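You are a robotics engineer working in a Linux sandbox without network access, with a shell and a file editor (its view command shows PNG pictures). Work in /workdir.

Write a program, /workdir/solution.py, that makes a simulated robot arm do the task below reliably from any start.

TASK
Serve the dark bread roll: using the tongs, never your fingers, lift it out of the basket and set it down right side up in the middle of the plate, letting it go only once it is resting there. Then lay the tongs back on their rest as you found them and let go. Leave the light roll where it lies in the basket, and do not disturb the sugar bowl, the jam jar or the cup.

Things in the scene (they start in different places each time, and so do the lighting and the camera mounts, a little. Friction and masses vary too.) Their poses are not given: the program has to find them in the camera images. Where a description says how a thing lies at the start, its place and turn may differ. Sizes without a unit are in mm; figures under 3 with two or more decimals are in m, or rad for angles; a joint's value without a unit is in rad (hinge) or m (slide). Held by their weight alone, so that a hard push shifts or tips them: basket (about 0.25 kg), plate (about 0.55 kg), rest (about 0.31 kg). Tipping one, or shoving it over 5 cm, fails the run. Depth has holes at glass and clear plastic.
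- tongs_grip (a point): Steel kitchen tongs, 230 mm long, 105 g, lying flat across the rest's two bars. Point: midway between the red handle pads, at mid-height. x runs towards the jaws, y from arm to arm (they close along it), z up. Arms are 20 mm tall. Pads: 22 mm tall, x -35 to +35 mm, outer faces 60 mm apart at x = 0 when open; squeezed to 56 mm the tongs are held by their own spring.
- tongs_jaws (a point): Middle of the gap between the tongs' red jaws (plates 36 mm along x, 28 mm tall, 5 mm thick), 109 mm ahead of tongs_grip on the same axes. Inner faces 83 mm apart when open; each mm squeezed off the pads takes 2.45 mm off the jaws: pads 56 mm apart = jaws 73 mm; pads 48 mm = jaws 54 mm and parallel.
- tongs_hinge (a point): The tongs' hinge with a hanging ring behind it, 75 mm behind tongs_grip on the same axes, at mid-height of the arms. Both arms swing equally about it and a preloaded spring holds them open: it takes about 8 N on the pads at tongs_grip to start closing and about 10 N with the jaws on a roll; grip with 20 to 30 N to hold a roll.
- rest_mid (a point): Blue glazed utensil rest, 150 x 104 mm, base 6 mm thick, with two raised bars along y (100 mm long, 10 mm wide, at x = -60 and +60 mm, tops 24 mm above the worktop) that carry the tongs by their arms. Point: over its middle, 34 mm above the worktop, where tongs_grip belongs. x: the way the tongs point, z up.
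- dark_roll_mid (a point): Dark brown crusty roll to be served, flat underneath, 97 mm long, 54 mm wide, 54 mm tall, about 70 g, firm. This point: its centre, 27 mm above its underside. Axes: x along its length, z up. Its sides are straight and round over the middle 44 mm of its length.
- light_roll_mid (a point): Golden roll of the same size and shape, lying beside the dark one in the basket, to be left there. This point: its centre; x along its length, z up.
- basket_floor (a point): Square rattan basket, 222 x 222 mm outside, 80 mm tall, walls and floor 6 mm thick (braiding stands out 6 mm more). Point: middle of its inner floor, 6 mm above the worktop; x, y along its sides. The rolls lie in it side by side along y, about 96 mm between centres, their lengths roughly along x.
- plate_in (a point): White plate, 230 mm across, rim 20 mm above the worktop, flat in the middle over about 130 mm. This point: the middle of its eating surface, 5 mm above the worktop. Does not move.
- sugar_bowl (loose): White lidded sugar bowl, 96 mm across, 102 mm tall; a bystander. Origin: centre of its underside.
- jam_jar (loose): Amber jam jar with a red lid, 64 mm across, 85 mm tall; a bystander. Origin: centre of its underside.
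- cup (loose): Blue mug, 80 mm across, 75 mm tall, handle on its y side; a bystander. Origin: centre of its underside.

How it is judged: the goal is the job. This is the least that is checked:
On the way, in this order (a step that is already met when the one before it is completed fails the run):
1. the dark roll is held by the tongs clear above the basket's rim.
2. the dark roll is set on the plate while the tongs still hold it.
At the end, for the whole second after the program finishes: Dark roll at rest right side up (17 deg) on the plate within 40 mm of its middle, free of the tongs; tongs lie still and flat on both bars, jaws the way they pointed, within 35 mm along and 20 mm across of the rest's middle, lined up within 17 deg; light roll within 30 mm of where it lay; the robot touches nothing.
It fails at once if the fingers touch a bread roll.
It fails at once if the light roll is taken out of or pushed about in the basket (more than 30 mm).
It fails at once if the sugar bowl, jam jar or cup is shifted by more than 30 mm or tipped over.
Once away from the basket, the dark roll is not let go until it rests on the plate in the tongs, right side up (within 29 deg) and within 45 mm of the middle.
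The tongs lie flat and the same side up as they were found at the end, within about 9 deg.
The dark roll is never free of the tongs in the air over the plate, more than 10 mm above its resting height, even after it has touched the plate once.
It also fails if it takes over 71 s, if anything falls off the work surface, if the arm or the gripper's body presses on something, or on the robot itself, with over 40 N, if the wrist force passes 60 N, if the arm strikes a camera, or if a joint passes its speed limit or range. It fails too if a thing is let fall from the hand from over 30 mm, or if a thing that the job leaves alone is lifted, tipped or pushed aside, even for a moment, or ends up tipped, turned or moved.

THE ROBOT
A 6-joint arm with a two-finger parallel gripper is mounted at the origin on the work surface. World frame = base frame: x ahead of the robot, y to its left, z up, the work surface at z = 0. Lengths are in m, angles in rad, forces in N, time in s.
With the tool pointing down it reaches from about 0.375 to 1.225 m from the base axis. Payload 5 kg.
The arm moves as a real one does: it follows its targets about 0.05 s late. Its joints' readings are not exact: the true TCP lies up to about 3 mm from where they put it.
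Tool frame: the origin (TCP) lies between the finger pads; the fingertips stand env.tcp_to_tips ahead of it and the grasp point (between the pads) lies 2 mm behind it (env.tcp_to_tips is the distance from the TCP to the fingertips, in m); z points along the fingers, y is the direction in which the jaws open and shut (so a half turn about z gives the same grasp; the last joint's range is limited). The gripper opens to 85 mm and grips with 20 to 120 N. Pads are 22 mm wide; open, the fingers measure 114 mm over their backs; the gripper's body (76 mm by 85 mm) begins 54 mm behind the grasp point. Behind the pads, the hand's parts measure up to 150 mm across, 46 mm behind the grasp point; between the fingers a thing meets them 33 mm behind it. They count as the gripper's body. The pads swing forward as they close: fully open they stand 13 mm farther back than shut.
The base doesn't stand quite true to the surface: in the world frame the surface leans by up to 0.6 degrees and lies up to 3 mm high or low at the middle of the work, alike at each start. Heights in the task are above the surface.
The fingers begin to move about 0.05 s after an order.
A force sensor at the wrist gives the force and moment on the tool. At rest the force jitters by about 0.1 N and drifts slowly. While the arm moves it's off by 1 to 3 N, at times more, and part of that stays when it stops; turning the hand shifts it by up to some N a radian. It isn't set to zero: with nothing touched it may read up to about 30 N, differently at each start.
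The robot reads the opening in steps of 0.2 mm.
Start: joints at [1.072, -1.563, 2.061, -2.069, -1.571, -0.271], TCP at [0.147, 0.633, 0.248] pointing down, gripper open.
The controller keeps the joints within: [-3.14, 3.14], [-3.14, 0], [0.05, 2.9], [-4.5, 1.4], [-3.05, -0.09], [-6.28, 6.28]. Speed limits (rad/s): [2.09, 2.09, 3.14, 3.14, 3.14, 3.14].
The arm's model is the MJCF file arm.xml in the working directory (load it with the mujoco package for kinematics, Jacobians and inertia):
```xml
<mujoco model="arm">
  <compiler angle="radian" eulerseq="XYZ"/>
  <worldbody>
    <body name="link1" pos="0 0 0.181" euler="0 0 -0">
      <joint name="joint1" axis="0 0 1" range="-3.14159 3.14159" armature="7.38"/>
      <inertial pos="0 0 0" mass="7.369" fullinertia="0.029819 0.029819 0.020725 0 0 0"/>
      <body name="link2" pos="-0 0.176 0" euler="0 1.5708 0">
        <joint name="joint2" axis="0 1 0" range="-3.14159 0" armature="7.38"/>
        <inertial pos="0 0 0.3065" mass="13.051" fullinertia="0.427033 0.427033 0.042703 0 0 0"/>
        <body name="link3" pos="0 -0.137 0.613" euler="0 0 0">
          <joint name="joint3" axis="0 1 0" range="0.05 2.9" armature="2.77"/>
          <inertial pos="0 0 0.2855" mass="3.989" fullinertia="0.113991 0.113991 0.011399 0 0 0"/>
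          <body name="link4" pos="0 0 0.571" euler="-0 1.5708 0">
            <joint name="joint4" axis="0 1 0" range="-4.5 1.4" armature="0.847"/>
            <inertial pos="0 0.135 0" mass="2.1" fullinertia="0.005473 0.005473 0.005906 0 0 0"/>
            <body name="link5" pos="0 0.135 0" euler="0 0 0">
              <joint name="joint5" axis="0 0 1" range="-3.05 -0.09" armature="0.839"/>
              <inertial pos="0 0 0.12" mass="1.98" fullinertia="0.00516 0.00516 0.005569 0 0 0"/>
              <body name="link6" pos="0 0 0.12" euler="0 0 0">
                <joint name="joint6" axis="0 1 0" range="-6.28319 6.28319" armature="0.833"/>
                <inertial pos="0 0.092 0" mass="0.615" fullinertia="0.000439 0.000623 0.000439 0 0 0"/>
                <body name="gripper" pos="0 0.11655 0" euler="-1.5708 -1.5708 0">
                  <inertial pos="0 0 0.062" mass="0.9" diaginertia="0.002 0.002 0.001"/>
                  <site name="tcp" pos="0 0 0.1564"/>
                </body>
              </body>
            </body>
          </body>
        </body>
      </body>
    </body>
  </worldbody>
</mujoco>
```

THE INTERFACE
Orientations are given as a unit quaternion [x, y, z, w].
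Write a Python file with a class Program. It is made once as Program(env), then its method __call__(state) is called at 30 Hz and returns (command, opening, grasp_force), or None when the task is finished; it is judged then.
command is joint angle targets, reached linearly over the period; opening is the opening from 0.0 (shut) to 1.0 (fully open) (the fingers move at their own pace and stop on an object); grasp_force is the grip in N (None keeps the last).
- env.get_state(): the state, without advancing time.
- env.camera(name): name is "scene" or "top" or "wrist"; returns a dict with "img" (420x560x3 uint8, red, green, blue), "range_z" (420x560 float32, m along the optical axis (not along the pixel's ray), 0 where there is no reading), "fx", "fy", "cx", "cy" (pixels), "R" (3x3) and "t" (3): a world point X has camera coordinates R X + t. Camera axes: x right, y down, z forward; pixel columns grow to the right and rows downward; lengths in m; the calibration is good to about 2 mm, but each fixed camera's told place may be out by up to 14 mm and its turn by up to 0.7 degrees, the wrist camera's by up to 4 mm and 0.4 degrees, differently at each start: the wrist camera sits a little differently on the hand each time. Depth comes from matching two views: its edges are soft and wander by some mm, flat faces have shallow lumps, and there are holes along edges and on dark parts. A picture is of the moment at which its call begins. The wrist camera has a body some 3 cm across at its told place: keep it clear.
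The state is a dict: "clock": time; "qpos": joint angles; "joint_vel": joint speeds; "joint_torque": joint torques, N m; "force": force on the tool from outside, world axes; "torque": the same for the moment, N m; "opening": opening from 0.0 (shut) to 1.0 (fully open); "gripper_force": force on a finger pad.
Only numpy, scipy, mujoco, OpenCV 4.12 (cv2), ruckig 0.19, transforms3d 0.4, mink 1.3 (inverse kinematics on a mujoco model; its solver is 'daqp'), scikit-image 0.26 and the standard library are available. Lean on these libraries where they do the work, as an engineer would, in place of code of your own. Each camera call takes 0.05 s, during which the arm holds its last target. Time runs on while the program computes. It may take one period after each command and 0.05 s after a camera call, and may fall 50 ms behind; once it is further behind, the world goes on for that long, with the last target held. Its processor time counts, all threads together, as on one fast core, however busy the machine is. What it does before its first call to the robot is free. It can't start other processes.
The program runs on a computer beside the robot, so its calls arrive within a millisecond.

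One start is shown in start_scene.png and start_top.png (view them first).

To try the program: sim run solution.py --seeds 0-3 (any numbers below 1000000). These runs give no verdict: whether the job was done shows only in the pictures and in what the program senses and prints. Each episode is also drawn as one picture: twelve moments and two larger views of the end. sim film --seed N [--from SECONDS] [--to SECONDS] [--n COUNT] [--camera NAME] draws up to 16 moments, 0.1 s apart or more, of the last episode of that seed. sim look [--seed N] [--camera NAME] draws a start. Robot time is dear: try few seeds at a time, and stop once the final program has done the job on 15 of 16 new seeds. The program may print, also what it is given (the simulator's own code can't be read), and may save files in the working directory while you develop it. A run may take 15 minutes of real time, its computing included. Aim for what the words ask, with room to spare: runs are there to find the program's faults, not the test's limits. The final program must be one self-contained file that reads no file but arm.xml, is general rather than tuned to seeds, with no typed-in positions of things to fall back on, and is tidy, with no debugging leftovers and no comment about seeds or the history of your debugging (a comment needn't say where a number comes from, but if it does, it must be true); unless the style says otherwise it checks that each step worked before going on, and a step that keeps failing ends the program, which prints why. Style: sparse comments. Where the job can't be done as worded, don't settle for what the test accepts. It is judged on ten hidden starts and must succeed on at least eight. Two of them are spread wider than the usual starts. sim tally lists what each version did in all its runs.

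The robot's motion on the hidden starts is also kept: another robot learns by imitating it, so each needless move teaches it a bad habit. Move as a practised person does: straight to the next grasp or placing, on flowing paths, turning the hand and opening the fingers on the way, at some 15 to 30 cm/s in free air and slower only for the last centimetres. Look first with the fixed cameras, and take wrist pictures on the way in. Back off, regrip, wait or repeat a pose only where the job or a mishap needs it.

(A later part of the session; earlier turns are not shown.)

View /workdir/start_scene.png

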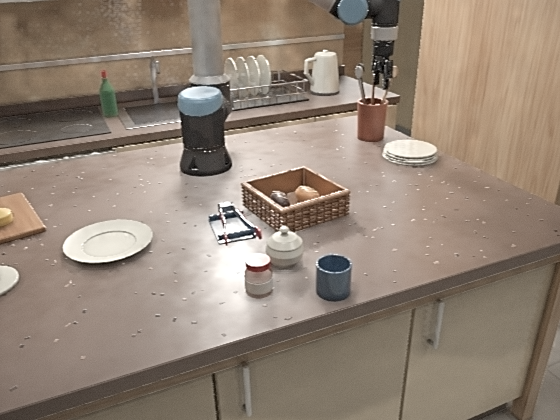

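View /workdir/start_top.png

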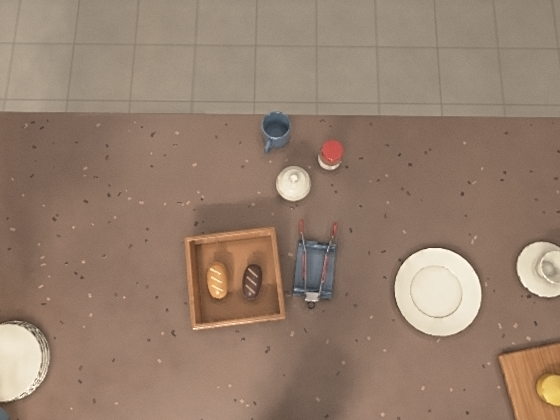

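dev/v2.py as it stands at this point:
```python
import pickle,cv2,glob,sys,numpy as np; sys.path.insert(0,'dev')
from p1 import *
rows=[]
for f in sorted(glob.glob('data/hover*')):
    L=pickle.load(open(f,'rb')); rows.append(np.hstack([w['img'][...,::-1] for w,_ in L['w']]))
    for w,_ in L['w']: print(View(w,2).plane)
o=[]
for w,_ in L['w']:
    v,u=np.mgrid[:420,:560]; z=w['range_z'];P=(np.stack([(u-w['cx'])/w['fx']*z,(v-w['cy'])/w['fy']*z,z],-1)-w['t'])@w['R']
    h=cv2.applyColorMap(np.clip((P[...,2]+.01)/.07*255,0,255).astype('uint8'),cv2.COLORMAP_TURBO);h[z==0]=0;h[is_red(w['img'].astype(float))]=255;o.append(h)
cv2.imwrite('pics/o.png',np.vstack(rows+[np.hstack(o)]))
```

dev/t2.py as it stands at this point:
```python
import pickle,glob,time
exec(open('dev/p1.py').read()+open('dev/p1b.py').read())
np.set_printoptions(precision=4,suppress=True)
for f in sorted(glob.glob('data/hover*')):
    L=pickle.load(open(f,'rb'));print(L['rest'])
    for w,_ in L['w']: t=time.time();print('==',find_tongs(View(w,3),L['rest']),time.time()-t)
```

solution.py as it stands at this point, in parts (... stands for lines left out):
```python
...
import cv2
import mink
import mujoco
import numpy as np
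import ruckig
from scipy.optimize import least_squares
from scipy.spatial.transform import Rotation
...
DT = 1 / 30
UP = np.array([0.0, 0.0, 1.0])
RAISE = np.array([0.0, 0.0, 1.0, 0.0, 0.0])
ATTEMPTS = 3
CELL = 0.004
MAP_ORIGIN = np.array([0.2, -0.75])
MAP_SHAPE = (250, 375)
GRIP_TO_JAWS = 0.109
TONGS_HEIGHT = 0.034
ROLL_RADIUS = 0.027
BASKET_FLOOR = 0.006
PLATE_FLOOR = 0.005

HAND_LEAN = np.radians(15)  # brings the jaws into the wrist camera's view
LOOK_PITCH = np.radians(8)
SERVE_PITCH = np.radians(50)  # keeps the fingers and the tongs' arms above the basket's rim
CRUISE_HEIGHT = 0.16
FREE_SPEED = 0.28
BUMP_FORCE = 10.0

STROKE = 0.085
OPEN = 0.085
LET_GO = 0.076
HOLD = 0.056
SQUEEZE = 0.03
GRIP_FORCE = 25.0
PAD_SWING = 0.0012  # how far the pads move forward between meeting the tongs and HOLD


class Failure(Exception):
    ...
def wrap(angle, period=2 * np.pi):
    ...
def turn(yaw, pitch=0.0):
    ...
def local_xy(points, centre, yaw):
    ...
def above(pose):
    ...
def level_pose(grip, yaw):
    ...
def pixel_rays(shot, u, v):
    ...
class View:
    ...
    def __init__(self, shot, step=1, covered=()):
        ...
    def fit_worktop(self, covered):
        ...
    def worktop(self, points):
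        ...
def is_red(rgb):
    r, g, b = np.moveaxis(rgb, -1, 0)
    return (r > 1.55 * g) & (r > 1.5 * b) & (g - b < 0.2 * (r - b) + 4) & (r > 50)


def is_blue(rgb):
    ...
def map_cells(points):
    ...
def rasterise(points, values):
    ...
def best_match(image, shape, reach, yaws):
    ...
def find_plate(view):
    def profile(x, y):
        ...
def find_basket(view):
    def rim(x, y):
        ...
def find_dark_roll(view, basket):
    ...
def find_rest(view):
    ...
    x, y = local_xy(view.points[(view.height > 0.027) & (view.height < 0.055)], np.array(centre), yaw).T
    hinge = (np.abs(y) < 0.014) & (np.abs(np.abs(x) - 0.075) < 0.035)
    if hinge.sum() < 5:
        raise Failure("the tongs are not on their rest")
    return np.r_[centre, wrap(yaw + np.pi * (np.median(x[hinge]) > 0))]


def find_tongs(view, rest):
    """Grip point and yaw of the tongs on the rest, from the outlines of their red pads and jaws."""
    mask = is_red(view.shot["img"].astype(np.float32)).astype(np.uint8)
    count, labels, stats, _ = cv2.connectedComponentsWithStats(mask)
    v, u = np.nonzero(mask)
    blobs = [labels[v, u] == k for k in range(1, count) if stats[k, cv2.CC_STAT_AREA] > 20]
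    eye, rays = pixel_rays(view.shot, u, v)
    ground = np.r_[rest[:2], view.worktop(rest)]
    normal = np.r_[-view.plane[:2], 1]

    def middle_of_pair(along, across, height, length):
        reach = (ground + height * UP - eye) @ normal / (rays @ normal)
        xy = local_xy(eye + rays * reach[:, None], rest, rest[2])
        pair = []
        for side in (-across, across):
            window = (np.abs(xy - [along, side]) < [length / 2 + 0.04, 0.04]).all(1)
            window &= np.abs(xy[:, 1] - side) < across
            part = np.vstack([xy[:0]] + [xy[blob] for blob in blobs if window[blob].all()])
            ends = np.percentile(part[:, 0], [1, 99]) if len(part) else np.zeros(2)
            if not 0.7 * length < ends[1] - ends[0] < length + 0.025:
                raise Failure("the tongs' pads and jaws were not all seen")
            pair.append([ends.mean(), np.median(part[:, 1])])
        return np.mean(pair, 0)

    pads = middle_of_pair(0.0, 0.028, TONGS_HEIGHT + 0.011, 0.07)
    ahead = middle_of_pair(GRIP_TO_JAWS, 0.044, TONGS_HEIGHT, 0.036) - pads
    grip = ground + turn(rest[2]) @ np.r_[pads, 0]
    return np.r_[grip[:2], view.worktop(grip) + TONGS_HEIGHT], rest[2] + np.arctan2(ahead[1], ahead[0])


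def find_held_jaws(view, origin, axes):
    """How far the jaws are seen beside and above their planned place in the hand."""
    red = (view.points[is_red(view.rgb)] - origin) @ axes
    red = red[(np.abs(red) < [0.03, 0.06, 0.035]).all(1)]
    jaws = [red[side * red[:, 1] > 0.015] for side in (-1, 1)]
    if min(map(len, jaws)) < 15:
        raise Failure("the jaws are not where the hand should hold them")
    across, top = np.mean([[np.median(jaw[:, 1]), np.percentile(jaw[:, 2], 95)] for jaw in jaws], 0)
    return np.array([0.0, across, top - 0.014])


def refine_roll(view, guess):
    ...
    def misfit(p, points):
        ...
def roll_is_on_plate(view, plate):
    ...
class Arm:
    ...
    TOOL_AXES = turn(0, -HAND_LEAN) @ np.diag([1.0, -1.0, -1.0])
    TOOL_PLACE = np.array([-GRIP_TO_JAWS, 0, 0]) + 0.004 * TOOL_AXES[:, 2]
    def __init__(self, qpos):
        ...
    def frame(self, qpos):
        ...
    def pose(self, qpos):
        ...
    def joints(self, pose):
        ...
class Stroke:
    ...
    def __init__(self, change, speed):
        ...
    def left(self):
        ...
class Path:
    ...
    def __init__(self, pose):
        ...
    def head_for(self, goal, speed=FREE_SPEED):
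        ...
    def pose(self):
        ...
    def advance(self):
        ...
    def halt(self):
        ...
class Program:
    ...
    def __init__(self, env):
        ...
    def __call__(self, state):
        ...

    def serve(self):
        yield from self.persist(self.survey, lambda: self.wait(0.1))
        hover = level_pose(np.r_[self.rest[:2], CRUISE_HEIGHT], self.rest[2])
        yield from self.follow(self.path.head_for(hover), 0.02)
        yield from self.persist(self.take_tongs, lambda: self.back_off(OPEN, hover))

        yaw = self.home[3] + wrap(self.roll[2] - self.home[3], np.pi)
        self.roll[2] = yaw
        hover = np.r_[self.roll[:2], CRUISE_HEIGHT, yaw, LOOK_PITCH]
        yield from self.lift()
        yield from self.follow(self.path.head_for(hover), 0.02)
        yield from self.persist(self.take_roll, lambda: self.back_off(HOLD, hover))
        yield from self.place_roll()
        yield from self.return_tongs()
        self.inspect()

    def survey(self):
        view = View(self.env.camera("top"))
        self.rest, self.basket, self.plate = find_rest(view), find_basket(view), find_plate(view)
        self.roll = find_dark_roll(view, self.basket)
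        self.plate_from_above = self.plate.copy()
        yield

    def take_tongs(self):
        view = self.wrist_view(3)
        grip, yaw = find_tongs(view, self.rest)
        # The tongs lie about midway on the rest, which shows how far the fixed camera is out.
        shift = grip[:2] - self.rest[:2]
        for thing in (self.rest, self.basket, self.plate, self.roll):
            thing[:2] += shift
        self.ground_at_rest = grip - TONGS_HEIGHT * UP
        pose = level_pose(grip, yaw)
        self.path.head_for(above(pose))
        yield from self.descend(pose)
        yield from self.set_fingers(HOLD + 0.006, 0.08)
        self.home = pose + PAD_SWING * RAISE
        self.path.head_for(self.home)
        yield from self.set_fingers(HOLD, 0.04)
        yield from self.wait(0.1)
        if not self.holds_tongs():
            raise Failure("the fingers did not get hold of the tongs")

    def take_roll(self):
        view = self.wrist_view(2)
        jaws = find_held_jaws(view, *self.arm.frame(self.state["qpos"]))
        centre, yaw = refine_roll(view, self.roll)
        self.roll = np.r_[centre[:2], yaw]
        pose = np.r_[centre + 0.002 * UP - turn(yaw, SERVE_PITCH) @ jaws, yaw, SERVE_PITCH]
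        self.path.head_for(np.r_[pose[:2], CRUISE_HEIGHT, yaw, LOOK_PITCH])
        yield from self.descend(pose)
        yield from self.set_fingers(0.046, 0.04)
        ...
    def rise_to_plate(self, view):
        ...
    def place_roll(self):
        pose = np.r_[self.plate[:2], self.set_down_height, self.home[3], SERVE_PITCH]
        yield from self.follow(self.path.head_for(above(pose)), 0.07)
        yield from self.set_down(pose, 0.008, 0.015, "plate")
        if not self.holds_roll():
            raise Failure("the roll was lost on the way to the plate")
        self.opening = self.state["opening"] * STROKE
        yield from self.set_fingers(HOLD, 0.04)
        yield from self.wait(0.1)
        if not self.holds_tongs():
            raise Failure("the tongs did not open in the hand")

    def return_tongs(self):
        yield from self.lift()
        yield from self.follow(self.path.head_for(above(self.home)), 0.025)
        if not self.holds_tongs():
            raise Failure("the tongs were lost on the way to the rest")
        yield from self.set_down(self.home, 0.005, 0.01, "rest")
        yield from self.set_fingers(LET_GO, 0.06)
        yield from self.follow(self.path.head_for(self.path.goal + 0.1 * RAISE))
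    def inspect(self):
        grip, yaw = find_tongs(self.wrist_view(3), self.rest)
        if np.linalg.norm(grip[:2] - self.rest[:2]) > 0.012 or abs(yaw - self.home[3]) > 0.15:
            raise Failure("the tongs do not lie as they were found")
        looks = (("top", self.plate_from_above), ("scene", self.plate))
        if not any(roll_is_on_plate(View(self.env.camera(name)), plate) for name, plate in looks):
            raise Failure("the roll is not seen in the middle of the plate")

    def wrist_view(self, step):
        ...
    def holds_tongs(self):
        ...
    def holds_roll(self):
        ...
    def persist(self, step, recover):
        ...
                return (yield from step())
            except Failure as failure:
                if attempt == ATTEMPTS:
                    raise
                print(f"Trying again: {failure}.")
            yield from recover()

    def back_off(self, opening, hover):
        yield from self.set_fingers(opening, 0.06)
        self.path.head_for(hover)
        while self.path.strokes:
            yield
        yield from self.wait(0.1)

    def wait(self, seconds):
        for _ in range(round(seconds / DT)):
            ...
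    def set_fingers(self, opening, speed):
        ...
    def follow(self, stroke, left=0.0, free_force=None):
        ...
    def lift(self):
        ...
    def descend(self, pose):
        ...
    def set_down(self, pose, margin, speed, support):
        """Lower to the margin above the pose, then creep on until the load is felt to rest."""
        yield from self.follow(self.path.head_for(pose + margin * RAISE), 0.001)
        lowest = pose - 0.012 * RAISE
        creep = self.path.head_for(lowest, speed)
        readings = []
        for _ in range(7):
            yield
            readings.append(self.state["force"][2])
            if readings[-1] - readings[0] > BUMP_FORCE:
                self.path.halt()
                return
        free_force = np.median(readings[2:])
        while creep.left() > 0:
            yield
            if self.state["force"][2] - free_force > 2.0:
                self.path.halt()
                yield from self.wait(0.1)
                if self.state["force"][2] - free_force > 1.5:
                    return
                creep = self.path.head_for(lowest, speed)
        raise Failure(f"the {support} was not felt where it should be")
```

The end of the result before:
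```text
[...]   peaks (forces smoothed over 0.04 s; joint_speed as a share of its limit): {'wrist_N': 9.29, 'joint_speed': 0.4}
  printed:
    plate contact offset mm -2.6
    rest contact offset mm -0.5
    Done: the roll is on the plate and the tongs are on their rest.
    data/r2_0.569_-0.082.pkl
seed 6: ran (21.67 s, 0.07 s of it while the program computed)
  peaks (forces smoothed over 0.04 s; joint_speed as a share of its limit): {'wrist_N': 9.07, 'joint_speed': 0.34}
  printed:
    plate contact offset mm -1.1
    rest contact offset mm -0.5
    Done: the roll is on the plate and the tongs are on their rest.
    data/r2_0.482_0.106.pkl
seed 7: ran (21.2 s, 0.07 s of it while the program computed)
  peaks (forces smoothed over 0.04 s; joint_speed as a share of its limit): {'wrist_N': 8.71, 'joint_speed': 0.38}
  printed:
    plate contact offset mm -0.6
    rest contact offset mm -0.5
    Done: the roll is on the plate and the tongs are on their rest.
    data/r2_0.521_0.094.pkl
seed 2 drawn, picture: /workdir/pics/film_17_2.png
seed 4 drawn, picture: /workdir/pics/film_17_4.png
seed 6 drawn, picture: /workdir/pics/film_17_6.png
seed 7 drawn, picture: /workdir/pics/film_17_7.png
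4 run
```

```bash
cd /workdir; cat > dev/t4.py <<'E'
import pickle,glob,time,sys; sys.path.insert(0,'.')
from solution import *
np.set_printoptions(precision=3,suppress=True,linewidth=200)
W,H=1800,150; rows=[]; pics=[]
for f in sys.argv[1:]:
    log,sh,A=pickle.load(open(f,'rb'));arm=Arm(log[0][1]['qpos'])
    T=np.array([l[1]['clock'] for l in log]);F=np.array([l[1]['force'] for l in log]);F-=F[0];M=np.array([l[3] for l in log])
    V=np.linalg.norm(np.diff(M[:,:3],axis=0,prepend=M[:1,:3]),axis=1)/np.diff(T,prepend=-1)
    for Ys,lo,hi in ((F.T,-5,15),([V*100,M[:,2]*100],0,35)):
        im=np.full((H,W,3),255,'uint8')
        for y in range(lo,hi,5): cv2.line(im,(0,int(H*(hi-y)/(hi-lo))),(W,int(H*(hi-y)/(hi-lo))),(220,)*3 if y else (0,0,0))
        for Y,c in zip(Ys,((0,0,255),(0,160,0),(255,0,0))): cv2.polylines(im,[np.c_[T/T[-1]*W,H*(hi-np.array(Y))/(hi-lo)].astype('int32')],False,c)
        for i in range(1,len(log)):
            if log[i][0]!=log[i-1][0]: x=int(T[i]/T[-1]*W);cv2.line(im,(x,0),(x,H),(180,)*3);cv2.putText(im,log[i][0],(x,12+i%3*12),0,.4,(0,0,0))
        rows.append(im)
    tops=[c for n,c,_ in sh if n=='top'];w=[c for n,c,_ in sh if n=='wrist']
    d=np.dstack([tops[0]['img'][...,1],tops[-1]['img'][...,1],tops[-1]['img'][...,1]])
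    pics.append(np.hstack([w[1]['img'][...,::-1],w[2]['img'][...,::-1],d]))
    v=View(w[0]);x,y=local_xy(v.points,A['rest'],A['home'][3]).T
    pad=(abs(x)<.03)&(abs(y)<.04)&(v.height>.038)&(v.height<.05)&(v.rgb[:,0]>1.25*v.rgb[:,1]);c=v.rgb[pad]
    v0=View(tops[0]);b=find_basket(v0);v1=View(tops[-1])
    def light(v):
        m=(np.abs(local_xy(v.points,b,b[2])).max(1)<.09)&(v.height>.04)&(v.height<.066)&(np.linalg.norm(v.points[:,:2]-find_dark_roll(v0,b)[:2],axis=1)>.06);return v.points[m,:2].mean(0)
    m=(v1.height>.04)&(v1.height<.066)&(np.linalg.norm(v1.points[:,:2]-A['plate_from_above'][:2],axis=1)<.09)
    print(f,'r/g',np.percentile(c[:,0]/c[:,1],[10,50,90]),np.median(c,0),'q3',round(max(l[1]['qpos'][2] for l in log),2),'basket moved',(find_basket(v1)-b)*1e3,'light',(light(v1)-light(v0))*1e3,'roll off',(v1.points[m,:2].mean(0)-A['plate_from_above'][:2])*1e3,'maxdt',np.diff(T)[3:].max())
cv2.imwrite('pics/o.png',np.vstack(rows));cv2.imwrite('pics/w0.png',np.vstack(pics))
E
python dev/t4.py data/r2*
```

View /workdir/pics/w0.png

View /workdir/pics/o.png

```text
data/r2_0.482_0.106.pkl r/g [1.498 1.866 2.029] [191.5 104.  100. ] q3 2.66 basket moved [0.423 0.312 4.599] light [-0.622  0.051] roll off [-0.353  5.874] maxdt 0.08340000000000014
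data/r2_0.521_0.094.pkl r/g [1.505 1.848 1.972] [201. 111. 108.] q3 2.59 basket moved [0.223 0.296 2.188] light [-0.368  0.215] roll off [-9.469 -5.112] maxdt 0.08330000000000037
data/r2_0.561_-0.018.pkl r/g [1.389 1.815 1.927] [166.  94.  91.] q3 2.54 basket moved [-0.262  0.196  2.358] light [-0.656  0.935] roll off [-3.196  5.653] maxdt 0.0833999999999997
data/r2_0.569_-0.082.pkl r/g [1.422 1.783 1.904] [184. 105. 105.] q3 2.56 basket moved [ 0.252 -0.526 -0.082] light [-0.559 -0.179] roll off [0.184 6.446] maxdt 0.08329999999999949
```

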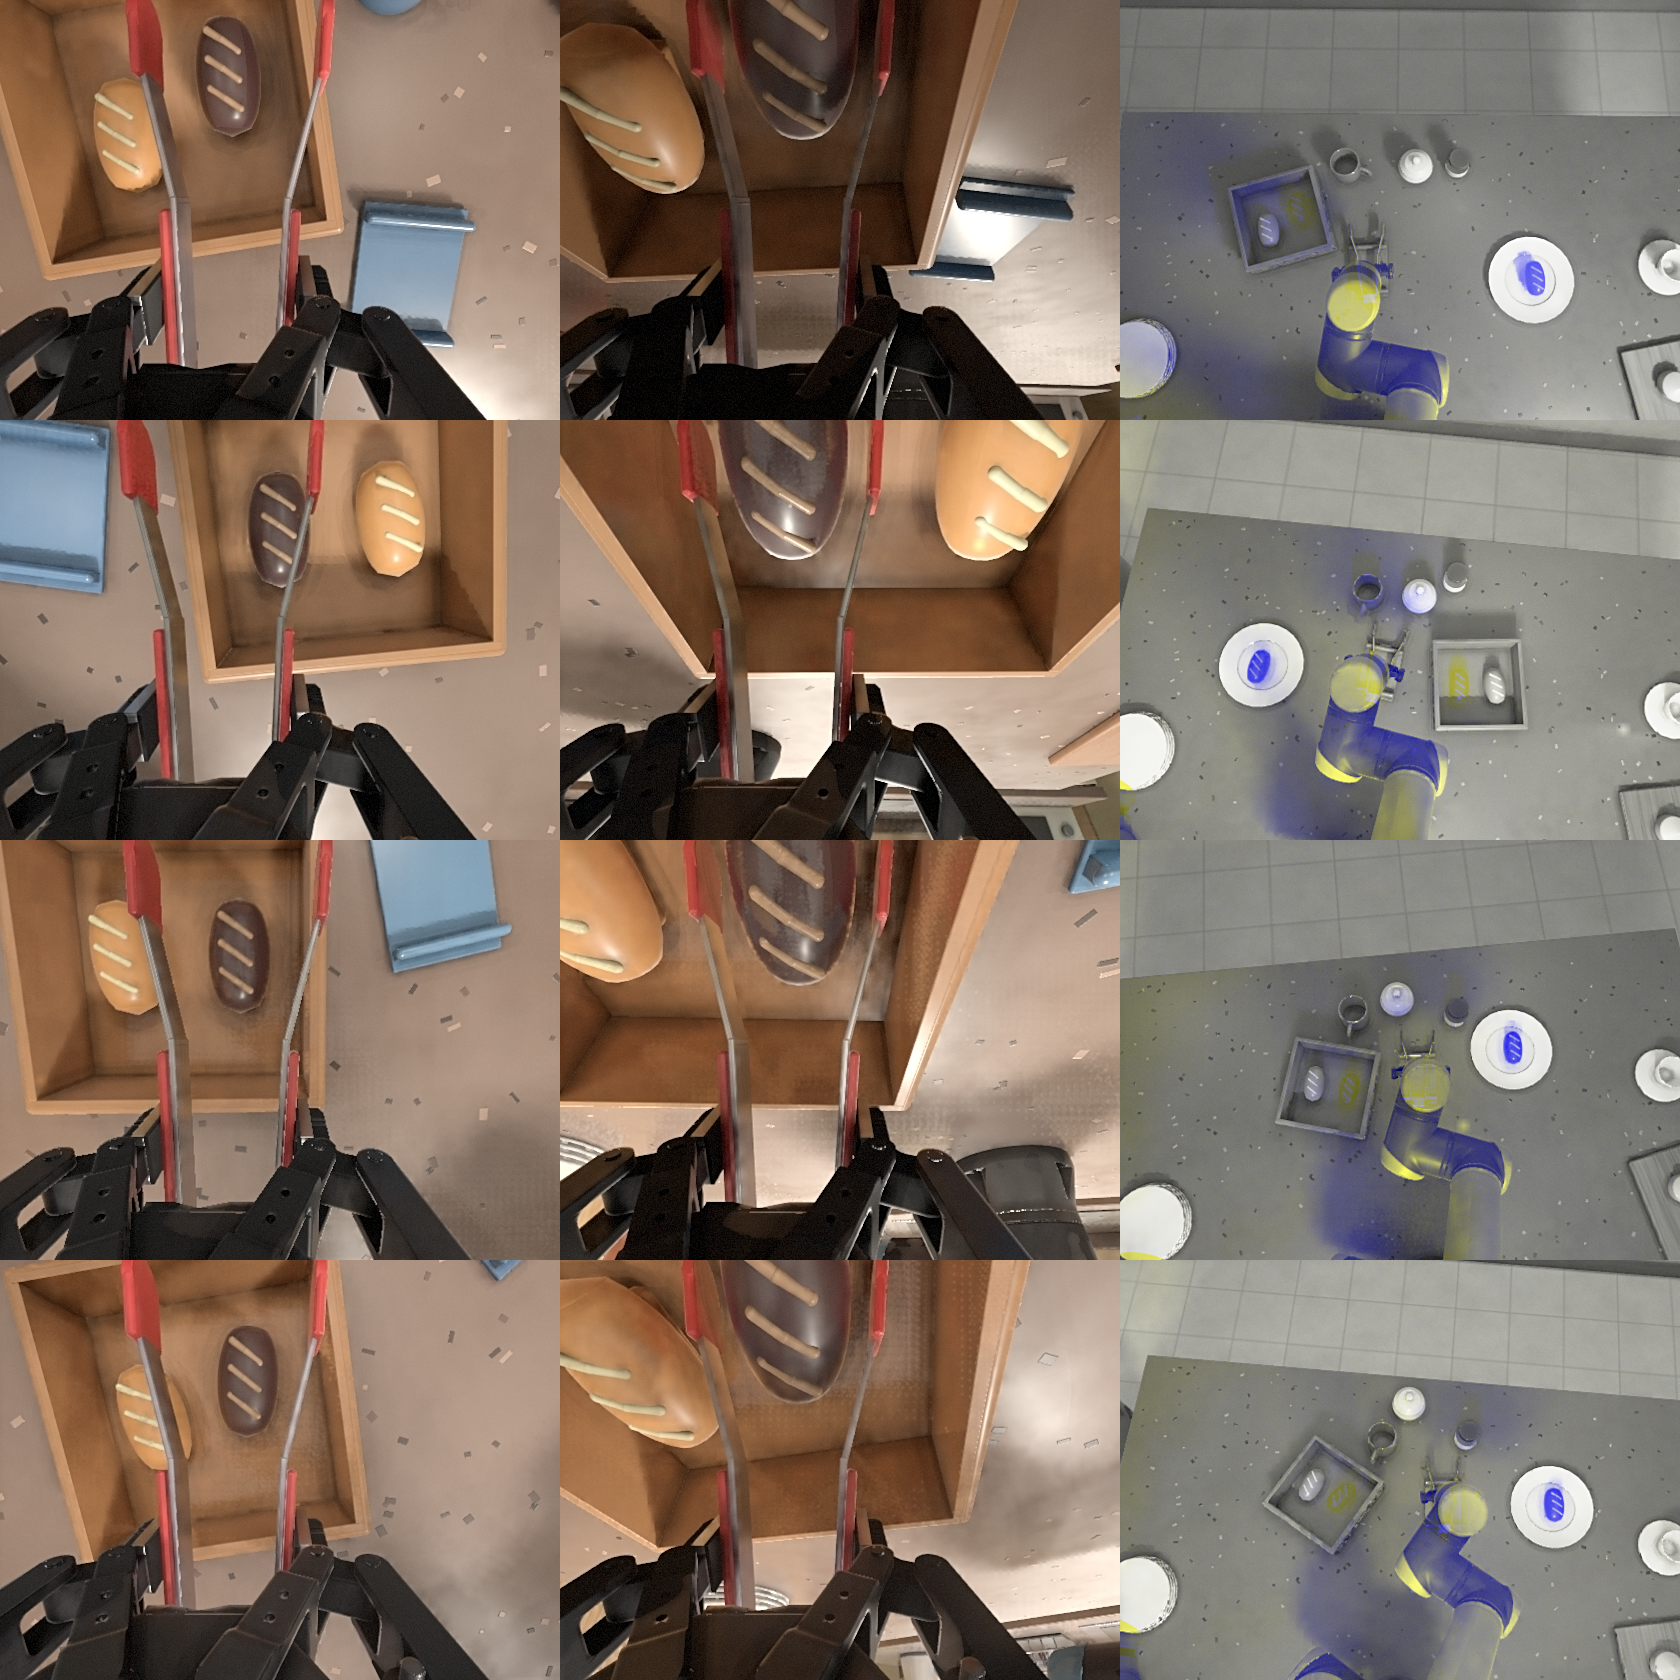

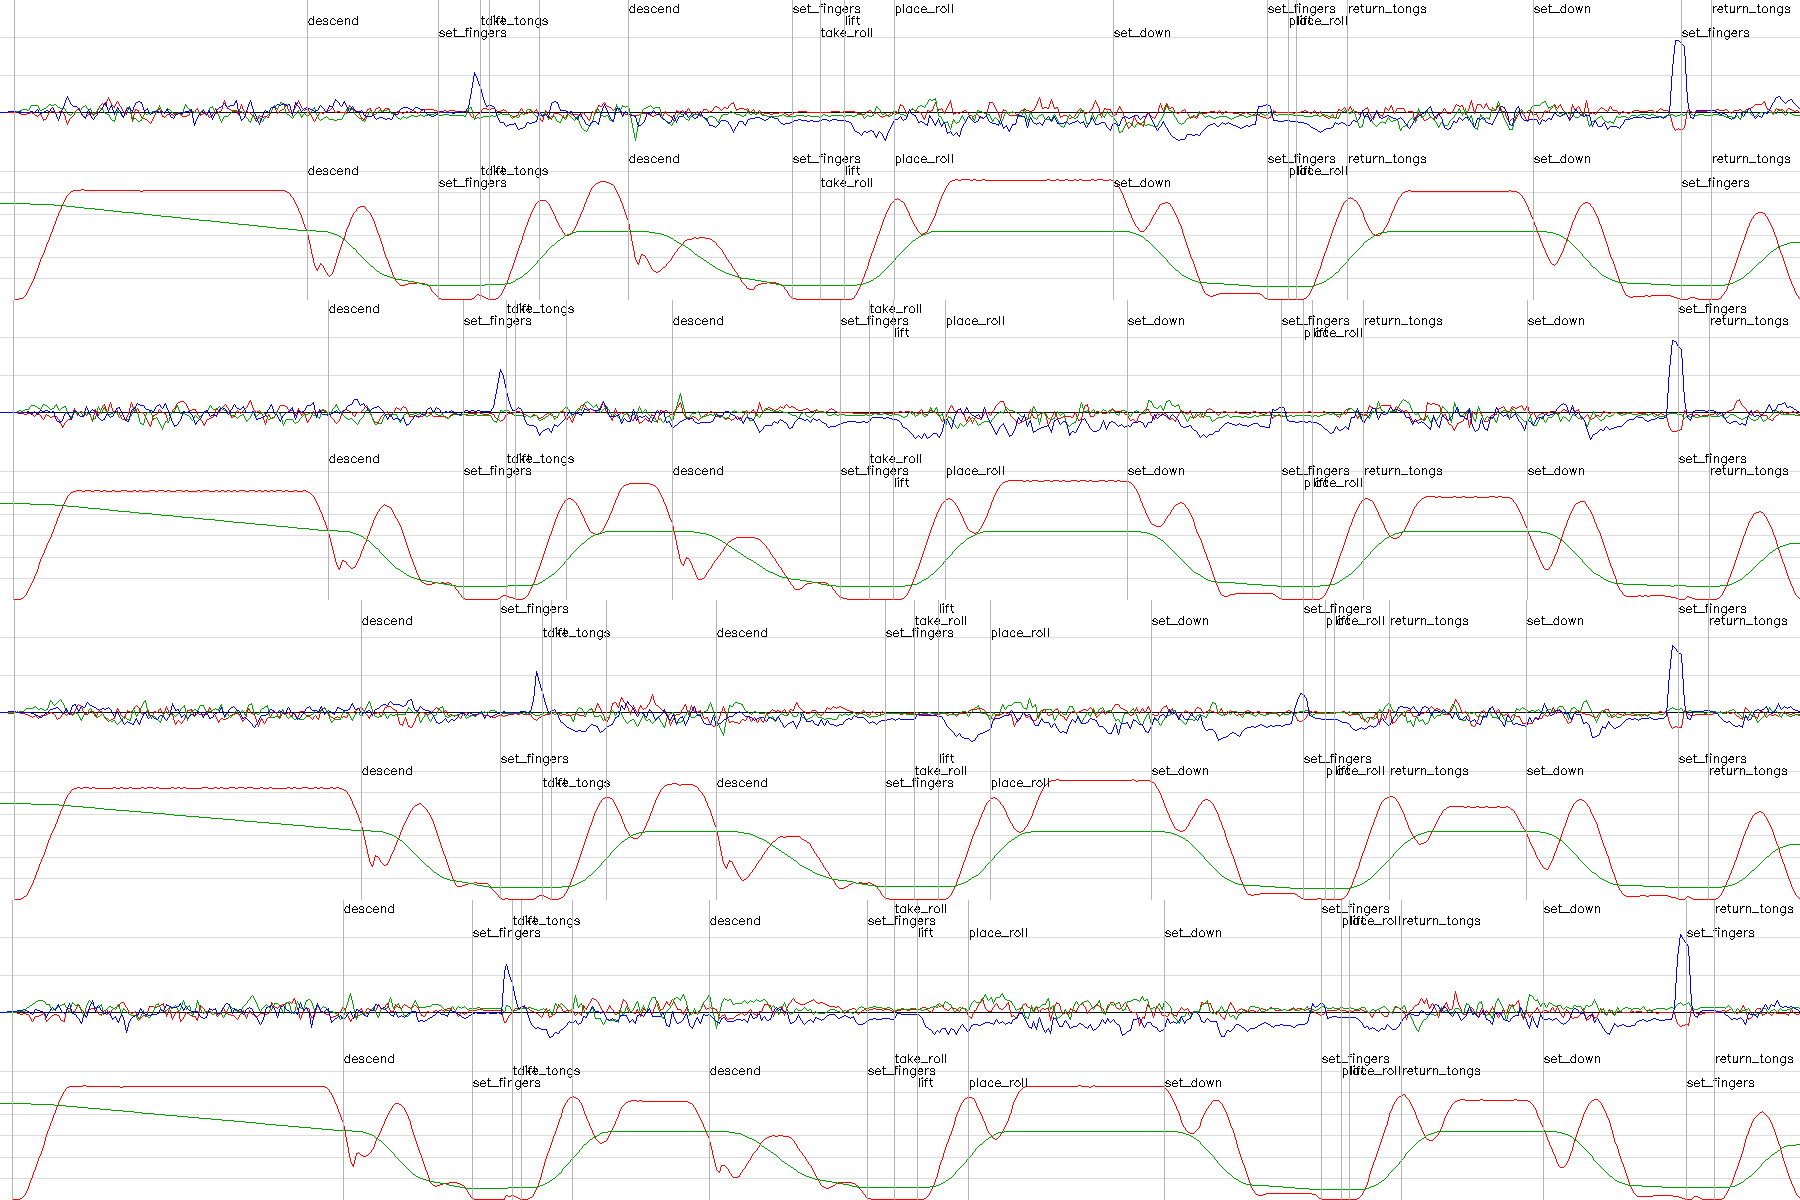

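```bash
cd /workdir; cat > dev/t5.py <<'E'
import pickle,glob,time,sys; sys.path.insert(0,'.')
import solution as S
from solution import *
np.set_printoptions(precision=1,suppress=True,linewidth=250)
for f in sys.argv[1:]:
    log,sh,A=pickle.load(open(f,'rb'))
    for zt in (A['set_down_height']+.0092,):
        i0=[i for i,l in enumerate(log) if l[0]=='set_down' and l[2][2]<zt][0]; i1=next(i for i in range(i0,len(log)) if log[i][0]!='set_down')
        F=np.array([l[1]['force'][2] for l in log[i0:i1+2]]);print(F-np.median(F[2:7]))
    w=[c for n,c,_ in sh if n=='wrist']
    o=[]
    for th in (1.3,1.36,1.42,1.55,1.65,1.75):
        def red(rgb):
            r, g, b = np.moveaxis(rgb, -1, 0)
            return (r > th * g) & (r > th * b) & (g - b < 0.2 * (r - b) + 4) & (r > 50)
        S.is_red=red
        try: g,y=find_tongs(View(w[0],3),A['rest']);o.append(np.r_[(g[:2]-A['rest'][:2])*1e3,np.degrees(y-A['home'][3])])
        except Failure: o.append('fail')
    print(*o)
E
python dev/t5.py data/r2*
```

```text
[-1.3 -1.4 -0.9 -0.5  0.   0.1  0.2 -0.2 -0.   0.4  0.1  0.3  0.1 -0.1 -0.2 -0.4 -0.3 -0.1 -0.2  0.1  0.1  2.5  2.5  2.6  2.7  2.4]
[-0.8 -0.1 -0.1] [-0.6 -0.1 -0.2] [-0.4 -0.1 -0.1] [-0.2  0.  -0. ] [0.1 0.1 0. ] [-0.2  0.2  0. ]
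[-1.  -0.9 -0.5 -0.5  0.   0.4  0.6  0.4  0.4  0.2  0.5  0.2  0.2  0.1  0.4  0.5  0.5  0.1  0.  -0.   0.   2.4  2.2  2.5  2.8  2.5]
[-0.5  0.1 -0.1] [-0.4  0.  -0.1] [-0.1 -0.  -0.1] [-0.1  0.  -0. ] [-0.4  0.1  0.1] [-0.3 -0.1  0.2]
[-0.9 -1.2 -0.5 -0.1  0.1  0.2  0.   0.3  0.4  0.2  0.1  0.4  0.2  0.3  0.2  0.2  0.4  0.4  0.6  2.4  3.6  4.5  4.4  3.9]
[-0.5  0.1  0. ] [-0.3  0.   0. ] [-0.4  0.  -0. ] [-0.1  0.  -0. ] [-0.2  0.1 -0. ] [-0.3  0.   0. ]
[-0.2 -0.6 -0.2 -0.2  0.   0.3  0.3  0.6  0.5  0.2 -0.   0.2  0.2  0.3  0.2  0.2  0.2  0.   0.1  0.3  0.3  0.3  0.6  1.9  3.2  2.6  2.9  3.3  2.8]
[-0.4 -0.1  0.1] [-0.3 -0.1  0.1] [ 0.  -0.1  0.1] [-0.  0. -0.] [-0.2  0.1 -0.1] [-0.4 -0.  -0.1]
```

```bash
cd /workdir; python - <<'E'
s=open('solution.py').read()
def rep(a,b):
    global s
    assert s.count(a)==1,a; s=s.replace(a,b)
rep("(r > 1.55 * g) & (r > 1.5 * b)","(r > 1.45 * g) & (r > 1.45 * b)")
rep("BUMP_FORCE = 10.0\n","BUMP_FORCE = 10.0\nTOUCH_FORCE = 1.2\n")
rep(s[s.index("        readings = []\n"):s.index('        raise Failure(f"the {support}')],'''        yield from self.wait(0.1)
        readings = [self.state["force"][2]]
        while creep.left() > 0:
            yield
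            free_force = np.median(readings)
            readings.append(self.state["force"][2])
            if readings[-1] - free_force > TOUCH_FORCE * (1 if len(readings) > 4 else 2):
                self.path.halt()
                yield from self.wait(0.1)
                if self.state["force"][2] - free_force > TOUCH_FORCE:
                    return
                creep = self.path.head_for(lowest, speed)
''')
rep("* (1 if len(readings) > 4 else 2):","and len(readings) > 4:")
rep("self.back_off(OPEN, hover)","self.back_off(OPEN, 0.0)")
rep("self.back_off(HOLD, hover)","self.back_off(HOLD, LOOK_PITCH)")
rep('''opening, hover):
        yield from self.set_fingers(opening, 0.06)
        self.path.head_for(hover)
''','''opening, pitch):
        yield from self.set_fingers(opening, 0.06)
        self.path.head_for(np.r_[above(self.path.goal)[:4], pitch])
''')
rep('''        yaw = self.home[3] + wrap(self.roll[2] - self.home[3], np.pi)
        self.roll[2] = yaw
        hover = np.r_[self.roll[:2], CRUISE_HEIGHT, yaw, LOOK_PITCH]
''','''        self.roll[2] = self.home[3] + wrap(self.roll[2] - self.home[3], np.pi)
        hover = np.r_[self.roll[:2], CRUISE_HEIGHT, self.roll[2], LOOK_PITCH]
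''')
rep("STROKE = 0.085\nOPEN = 0.085\n","OPEN = 0.085\n")
s=s.replace("/ STROKE","/ OPEN").replace("* STROKE","* OPEN")
open('solution.py','w').write(s)
E
cat solution.py dev/wrap.py > dev/fault.py; cat >> dev/fault.py <<'E'
    n=0;m=0
    def holds_tongs(s):
        s.n+=1; return s.n>1 and super().holds_tongs()
    def descend(s,pose):
        s.m+=1
        yield from super().descend(pose+(.05*RAISE if s.m==3 else 0))
E
sim run dev/fault.py --seeds 3; sim run solution.py --seeds 100-103
```

```text
seed 3: ran (29.01 s, 0.06 s of it while the program computed)
  peaks (forces smoothed over 0.04 s; joint_speed as a share of its limit): {'wrist_N': 9.65, 'joint_speed': 0.39}
  printed:
    Trying again: the fingers did not get hold of the tongs.
    Trying again: the tongs did not get hold of the roll.
    plate contact offset mm -0.1
    rest contact offset mm -0.5
    Done: the roll is on the plate and the tongs are on their rest.
    data/r2_0.492_0.038.pkl
seed 3 drawn, picture: /workdir/pics/film_18_3.png
1 run
seed 100: ran (22.78 s, 0.07 s of it while the program computed)
  peaks (forces smoothed over 0.04 s; joint_speed as a share of its limit): {'wrist_N': 8.9, 'joint_speed': 0.33}
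  printed:
    Done: the roll is on the plate and the tongs are on their rest.
seed 101: ran (21.92 s, 0.07 s of it while the program computed)
  peaks (forces smoothed over 0.04 s; joint_speed as a share of its limit): {'wrist_N': 7.17, 'joint_speed': 0.31}
  printed:
    Done: the roll is on the plate and the tongs are on their rest.
seed 102: ran (21.68 s, 0.07 s of it while the program computed)
  peaks (forces smoothed over 0.04 s; joint_speed as a share of its limit): {'wrist_N': 4.92, 'joint_speed': 0.32}
  printed:
    Done: the roll is on the plate and the tongs are on their rest.
seed 103: ran (5.7 s, 0.07 s of it while the program computed)
  peaks (forces smoothed over 0.04 s; joint_speed as a share of its limit): {'wrist_N': 2.22, 'joint_speed': 0.24}
  printed:
    Trying again: the tongs' pads and jaws were not all seen.
    Trying again: the tongs' pads and jaws were not all seen.
    Stopped: the tongs' pads and jaws were not all seen.
seed 100 drawn, picture: /workdir/pics/film_22_100.png
seed 101 drawn, picture: /workdir/pics/film_22_101.png
seed 102 drawn, picture: /workdir/pics/film_22_102.png
seed 103 drawn, picture: /workdir/pics/film_22_103.png
4 run
```

View /workdir/pics/film_22_103.png

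```bash
cd /workdir; cat solution.py dev/wrap.py > dev/full.py; sim run dev/full.py --seeds 103
```

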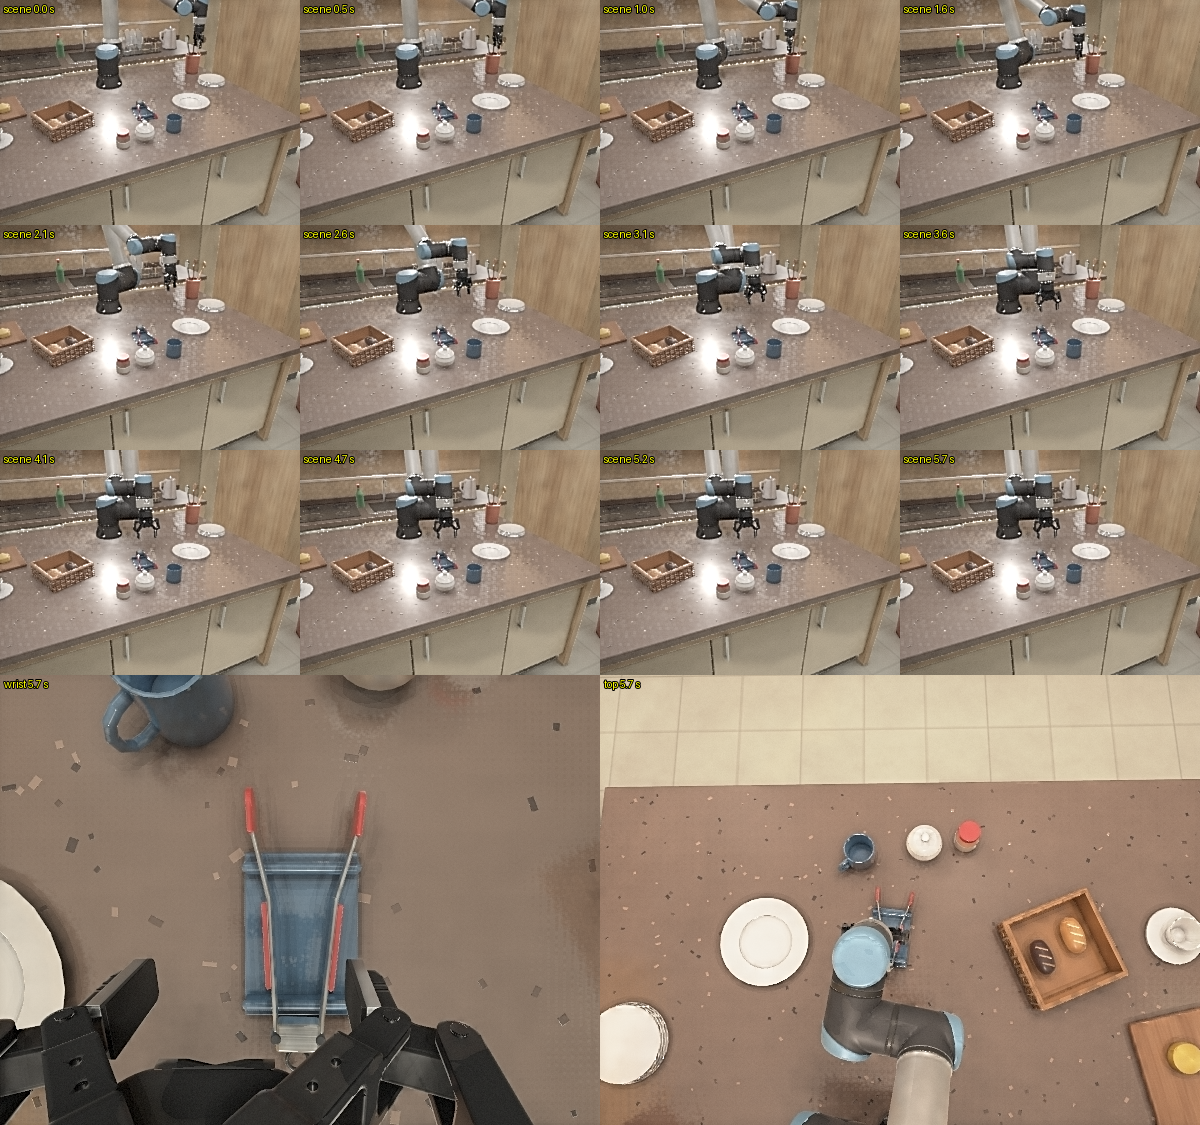

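```text
seed 103: ran (5.7 s, 0.07 s of it while the program computed)
  peaks (forces smoothed over 0.04 s; joint_speed as a share of its limit): {'wrist_N': 2.22, 'joint_speed': 0.24}
  printed:
    Trying again: the tongs' pads and jaws were not all seen.
    Trying again: the tongs' pads and jaws were not all seen.
    Stopped: the tongs' pads and jaws were not all seen.
    data/r2_0.511_0.071.pkl
seed 103 drawn, picture: /workdir/pics/film_23_103.png
1 run
```

```bash
cd /workdir; cp solution.py dev/old.py; python - <<'E'
s=open('solution.py').read()
a=s.index("def find_tongs");b=s.index("def find_held_jaws")
s=s[:a]+'''def find_tongs(view, rest):
    """Grip point and yaw of the tongs on the rest, from the outlines of their red pads and jaws."""
    v, u = np.nonzero(is_red(view.shot["img"].astype(np.float32)))
    eye, rays = pixel_rays(view.shot, u, v)
    climb = rays[:, 2] - rays[:, :2] @ view.plane[:2]
    on_jaws, on_pads = (eye + rays * ((view.worktop(eye) + height - eye[2]) / climb)[:, None]
                        for height in (TONGS_HEIGHT, TONGS_HEIGHT + 0.011))

    def red_parts(x, y):
        pads = (np.abs(x) < 0.037) & (np.abs(np.abs(y) - 0.028 - 0.08 * x) < 0.006)
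        return pads | (np.abs(x - GRIP_TO_JAWS) < 0.02) & (np.abs(np.abs(y) - 0.045) < 0.008)

    red = rasterise(on_pads, np.linalg.norm(on_pads[:, :2] - rest[:2], axis=1) < 0.2)
    centre, yaw, _ = best_match(red, red_parts, 0.135, rest[2] + np.array([-0.08, 0.0, 0.08]))

    def pair(points, along, across, least_length):
        xy = local_xy(points, centre, yaw)
        parts = [xy[(np.abs(xy - [along, side]) < [0.035, 0.014]).all(1)] for side in (-across, across)]
        if any(len(part) < 30 or np.ptp(part[:, 0]) < least_length for part in parts):
            raise Failure("the tongs' pads and jaws were not all seen")
        return parts

    jaws = np.mean([[np.percentile(jaw[:, 0], [2, 98]).mean(), np.median(jaw[:, 1])]
                    for jaw in pair(on_jaws, GRIP_TO_JAWS, 0.045, 0.025)], 0)
    # The fingers may hide the rear of a pad, so only the front ends are used.
    pads = np.mean([np.median(pad[pad[:, 0] > np.percentile(pad[:, 0], 98) - 0.02], 0)
                    for pad in pair(on_pads, 0.02, 0.029, 0.012)], 0)
    jaws, pads = (centre + turn(yaw)[:2, :2] @ xy for xy in (jaws, pads))
    ahead = (jaws - pads) / np.linalg.norm(jaws - pads)
    grip = jaws - GRIP_TO_JAWS * ahead
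    return np.r_[grip, view.worktop(grip) + TONGS_HEIGHT], yaw + wrap(np.arctan2(ahead[1], ahead[0]) - yaw)


'''+s[b:]
open('solution.py','w').write(s)
E
cat > dev/t6.py <<'E'
import pickle,glob,time,sys; sys.path[:0]=['.','dev']
import solution as S, old as O, numpy as np
np.set_printoptions(precision=1,suppress=True,linewidth=250)
rng=np.random.default_rng(0)
def test(f,w,rest):
    v=S.View(w,3);t=time.time();g,y=S.find_tongs(v,rest);t=time.time()-t
    try: g0,y0=O.find_tongs(v,np.r_[g[:2],y]); d=np.r_[(g-g0)[:2]*1e3,np.degrees(y-y0)]
    except O.Failure: d=None
    E=[]
    for k in range(15):
        try: g1,y1=S.find_tongs(v,np.r_[g[:2],y]+rng.uniform(-1,1,3)*[.04,.04,.14]);E.append(np.r_[(g1-g)[:2]*1e3,np.degrees(y1-y)])
        except S.Failure: E.append([99,99,99])
    print(f,'vs old',d,'vs guess',(g[:2]-rest[:2])*1e3,'spread',np.abs(E).max(0),round(t,3))
for f in sorted(glob.glob('data/r2*')):
    log,sh,A=pickle.load(open(f,'rb'));w=[c for n,c,_ in sh if n=='wrist'];r=S.find_rest(S.View(sh[0][1]))
    test(f,w[0],r);test('  last',w[-1],r)
for f in glob.glob('data/hover*'):
    L=pickle.load(open(f,'rb'));test(f,L['w'][1][0],L['rest'])
E
python dev/t6.py
```

```text
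data/r2_0.482_0.106.pkl vs old [0.6 0.  0. ] vs guess [2.5 4.4] spread [0.  0.4 0.2] 0.008
  last vs old [ 0.5 -0.2  0.1] vs guess [2.6 3.3] spread [0.  0.1 0.1] 0.007
data/r2_0.492_0.038.pkl vs old [ 0. -0. -0.] vs guess [2.2 8.7] spread [0.  0.1 0.1] 0.007
  last vs old [-0.9  0.1  0. ] vs guess [1.8 8.7] spread [0.1 0.1 0. ] 0.007
data/r2_0.511_0.071.pkl vs old [-0.3  0.   0. ] vs guess [ -8.7 -23.9] spread [0.1 0.1 0. ] 0.008
  last vs old [ 0.  -0.  -0.1] vs guess [ -8.9 -23.8] spread [0.  0.1 0.1] 0.006
data/r2_0.521_0.094.pkl vs old [ 0.3 -0.1  0. ] vs guess [-2.9 -0.4] spread [0.  0.1 0.1] 0.008
  last vs old [-0.4 -0.1  0.1] vs guess [-2.8  0.4] spread [0.  0.3 0.3] 0.008
data/r2_0.561_-0.018.pkl vs old [ 0.5 -0.  -0. ] vs guess [-14.  -3.] spread [0.1 0.2 0. ] 0.008
  last vs old [ 0.2 -0.1  0.1] vs guess [-14.2  -3.8] spread [0.  0.3 0.2] 0.007
data/r2_0.569_-0.082.pkl vs old [-0.2 -0.1  0.1] vs guess [14.5 -3. ] spread [0. 0. 0.] 0.007
  last vs old [-0.7 -0.5  0.3] vs guess [14.1 -3.6] spread [0.1 0.4 0.3] 0.007
data/hover_0.58_-0.02.pkl vs old [ 0.3 -0.3  0. ] vs guess [2.8 0.2] spread [0.  0.1 0.1] 0.008
data/hover_0.57_-0.01.pkl vs old [ 0.7 -0.3  0.1] vs guess [-13.6  -2.7] spread [0.  0.1 0.1] 0.008
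data/hover_0.60_-0.08.pkl vs old [ 0.4 -0.1  0. ] vs guess [-13.1   0.5] spread [0.1 0.2 0.1] 0.008
```

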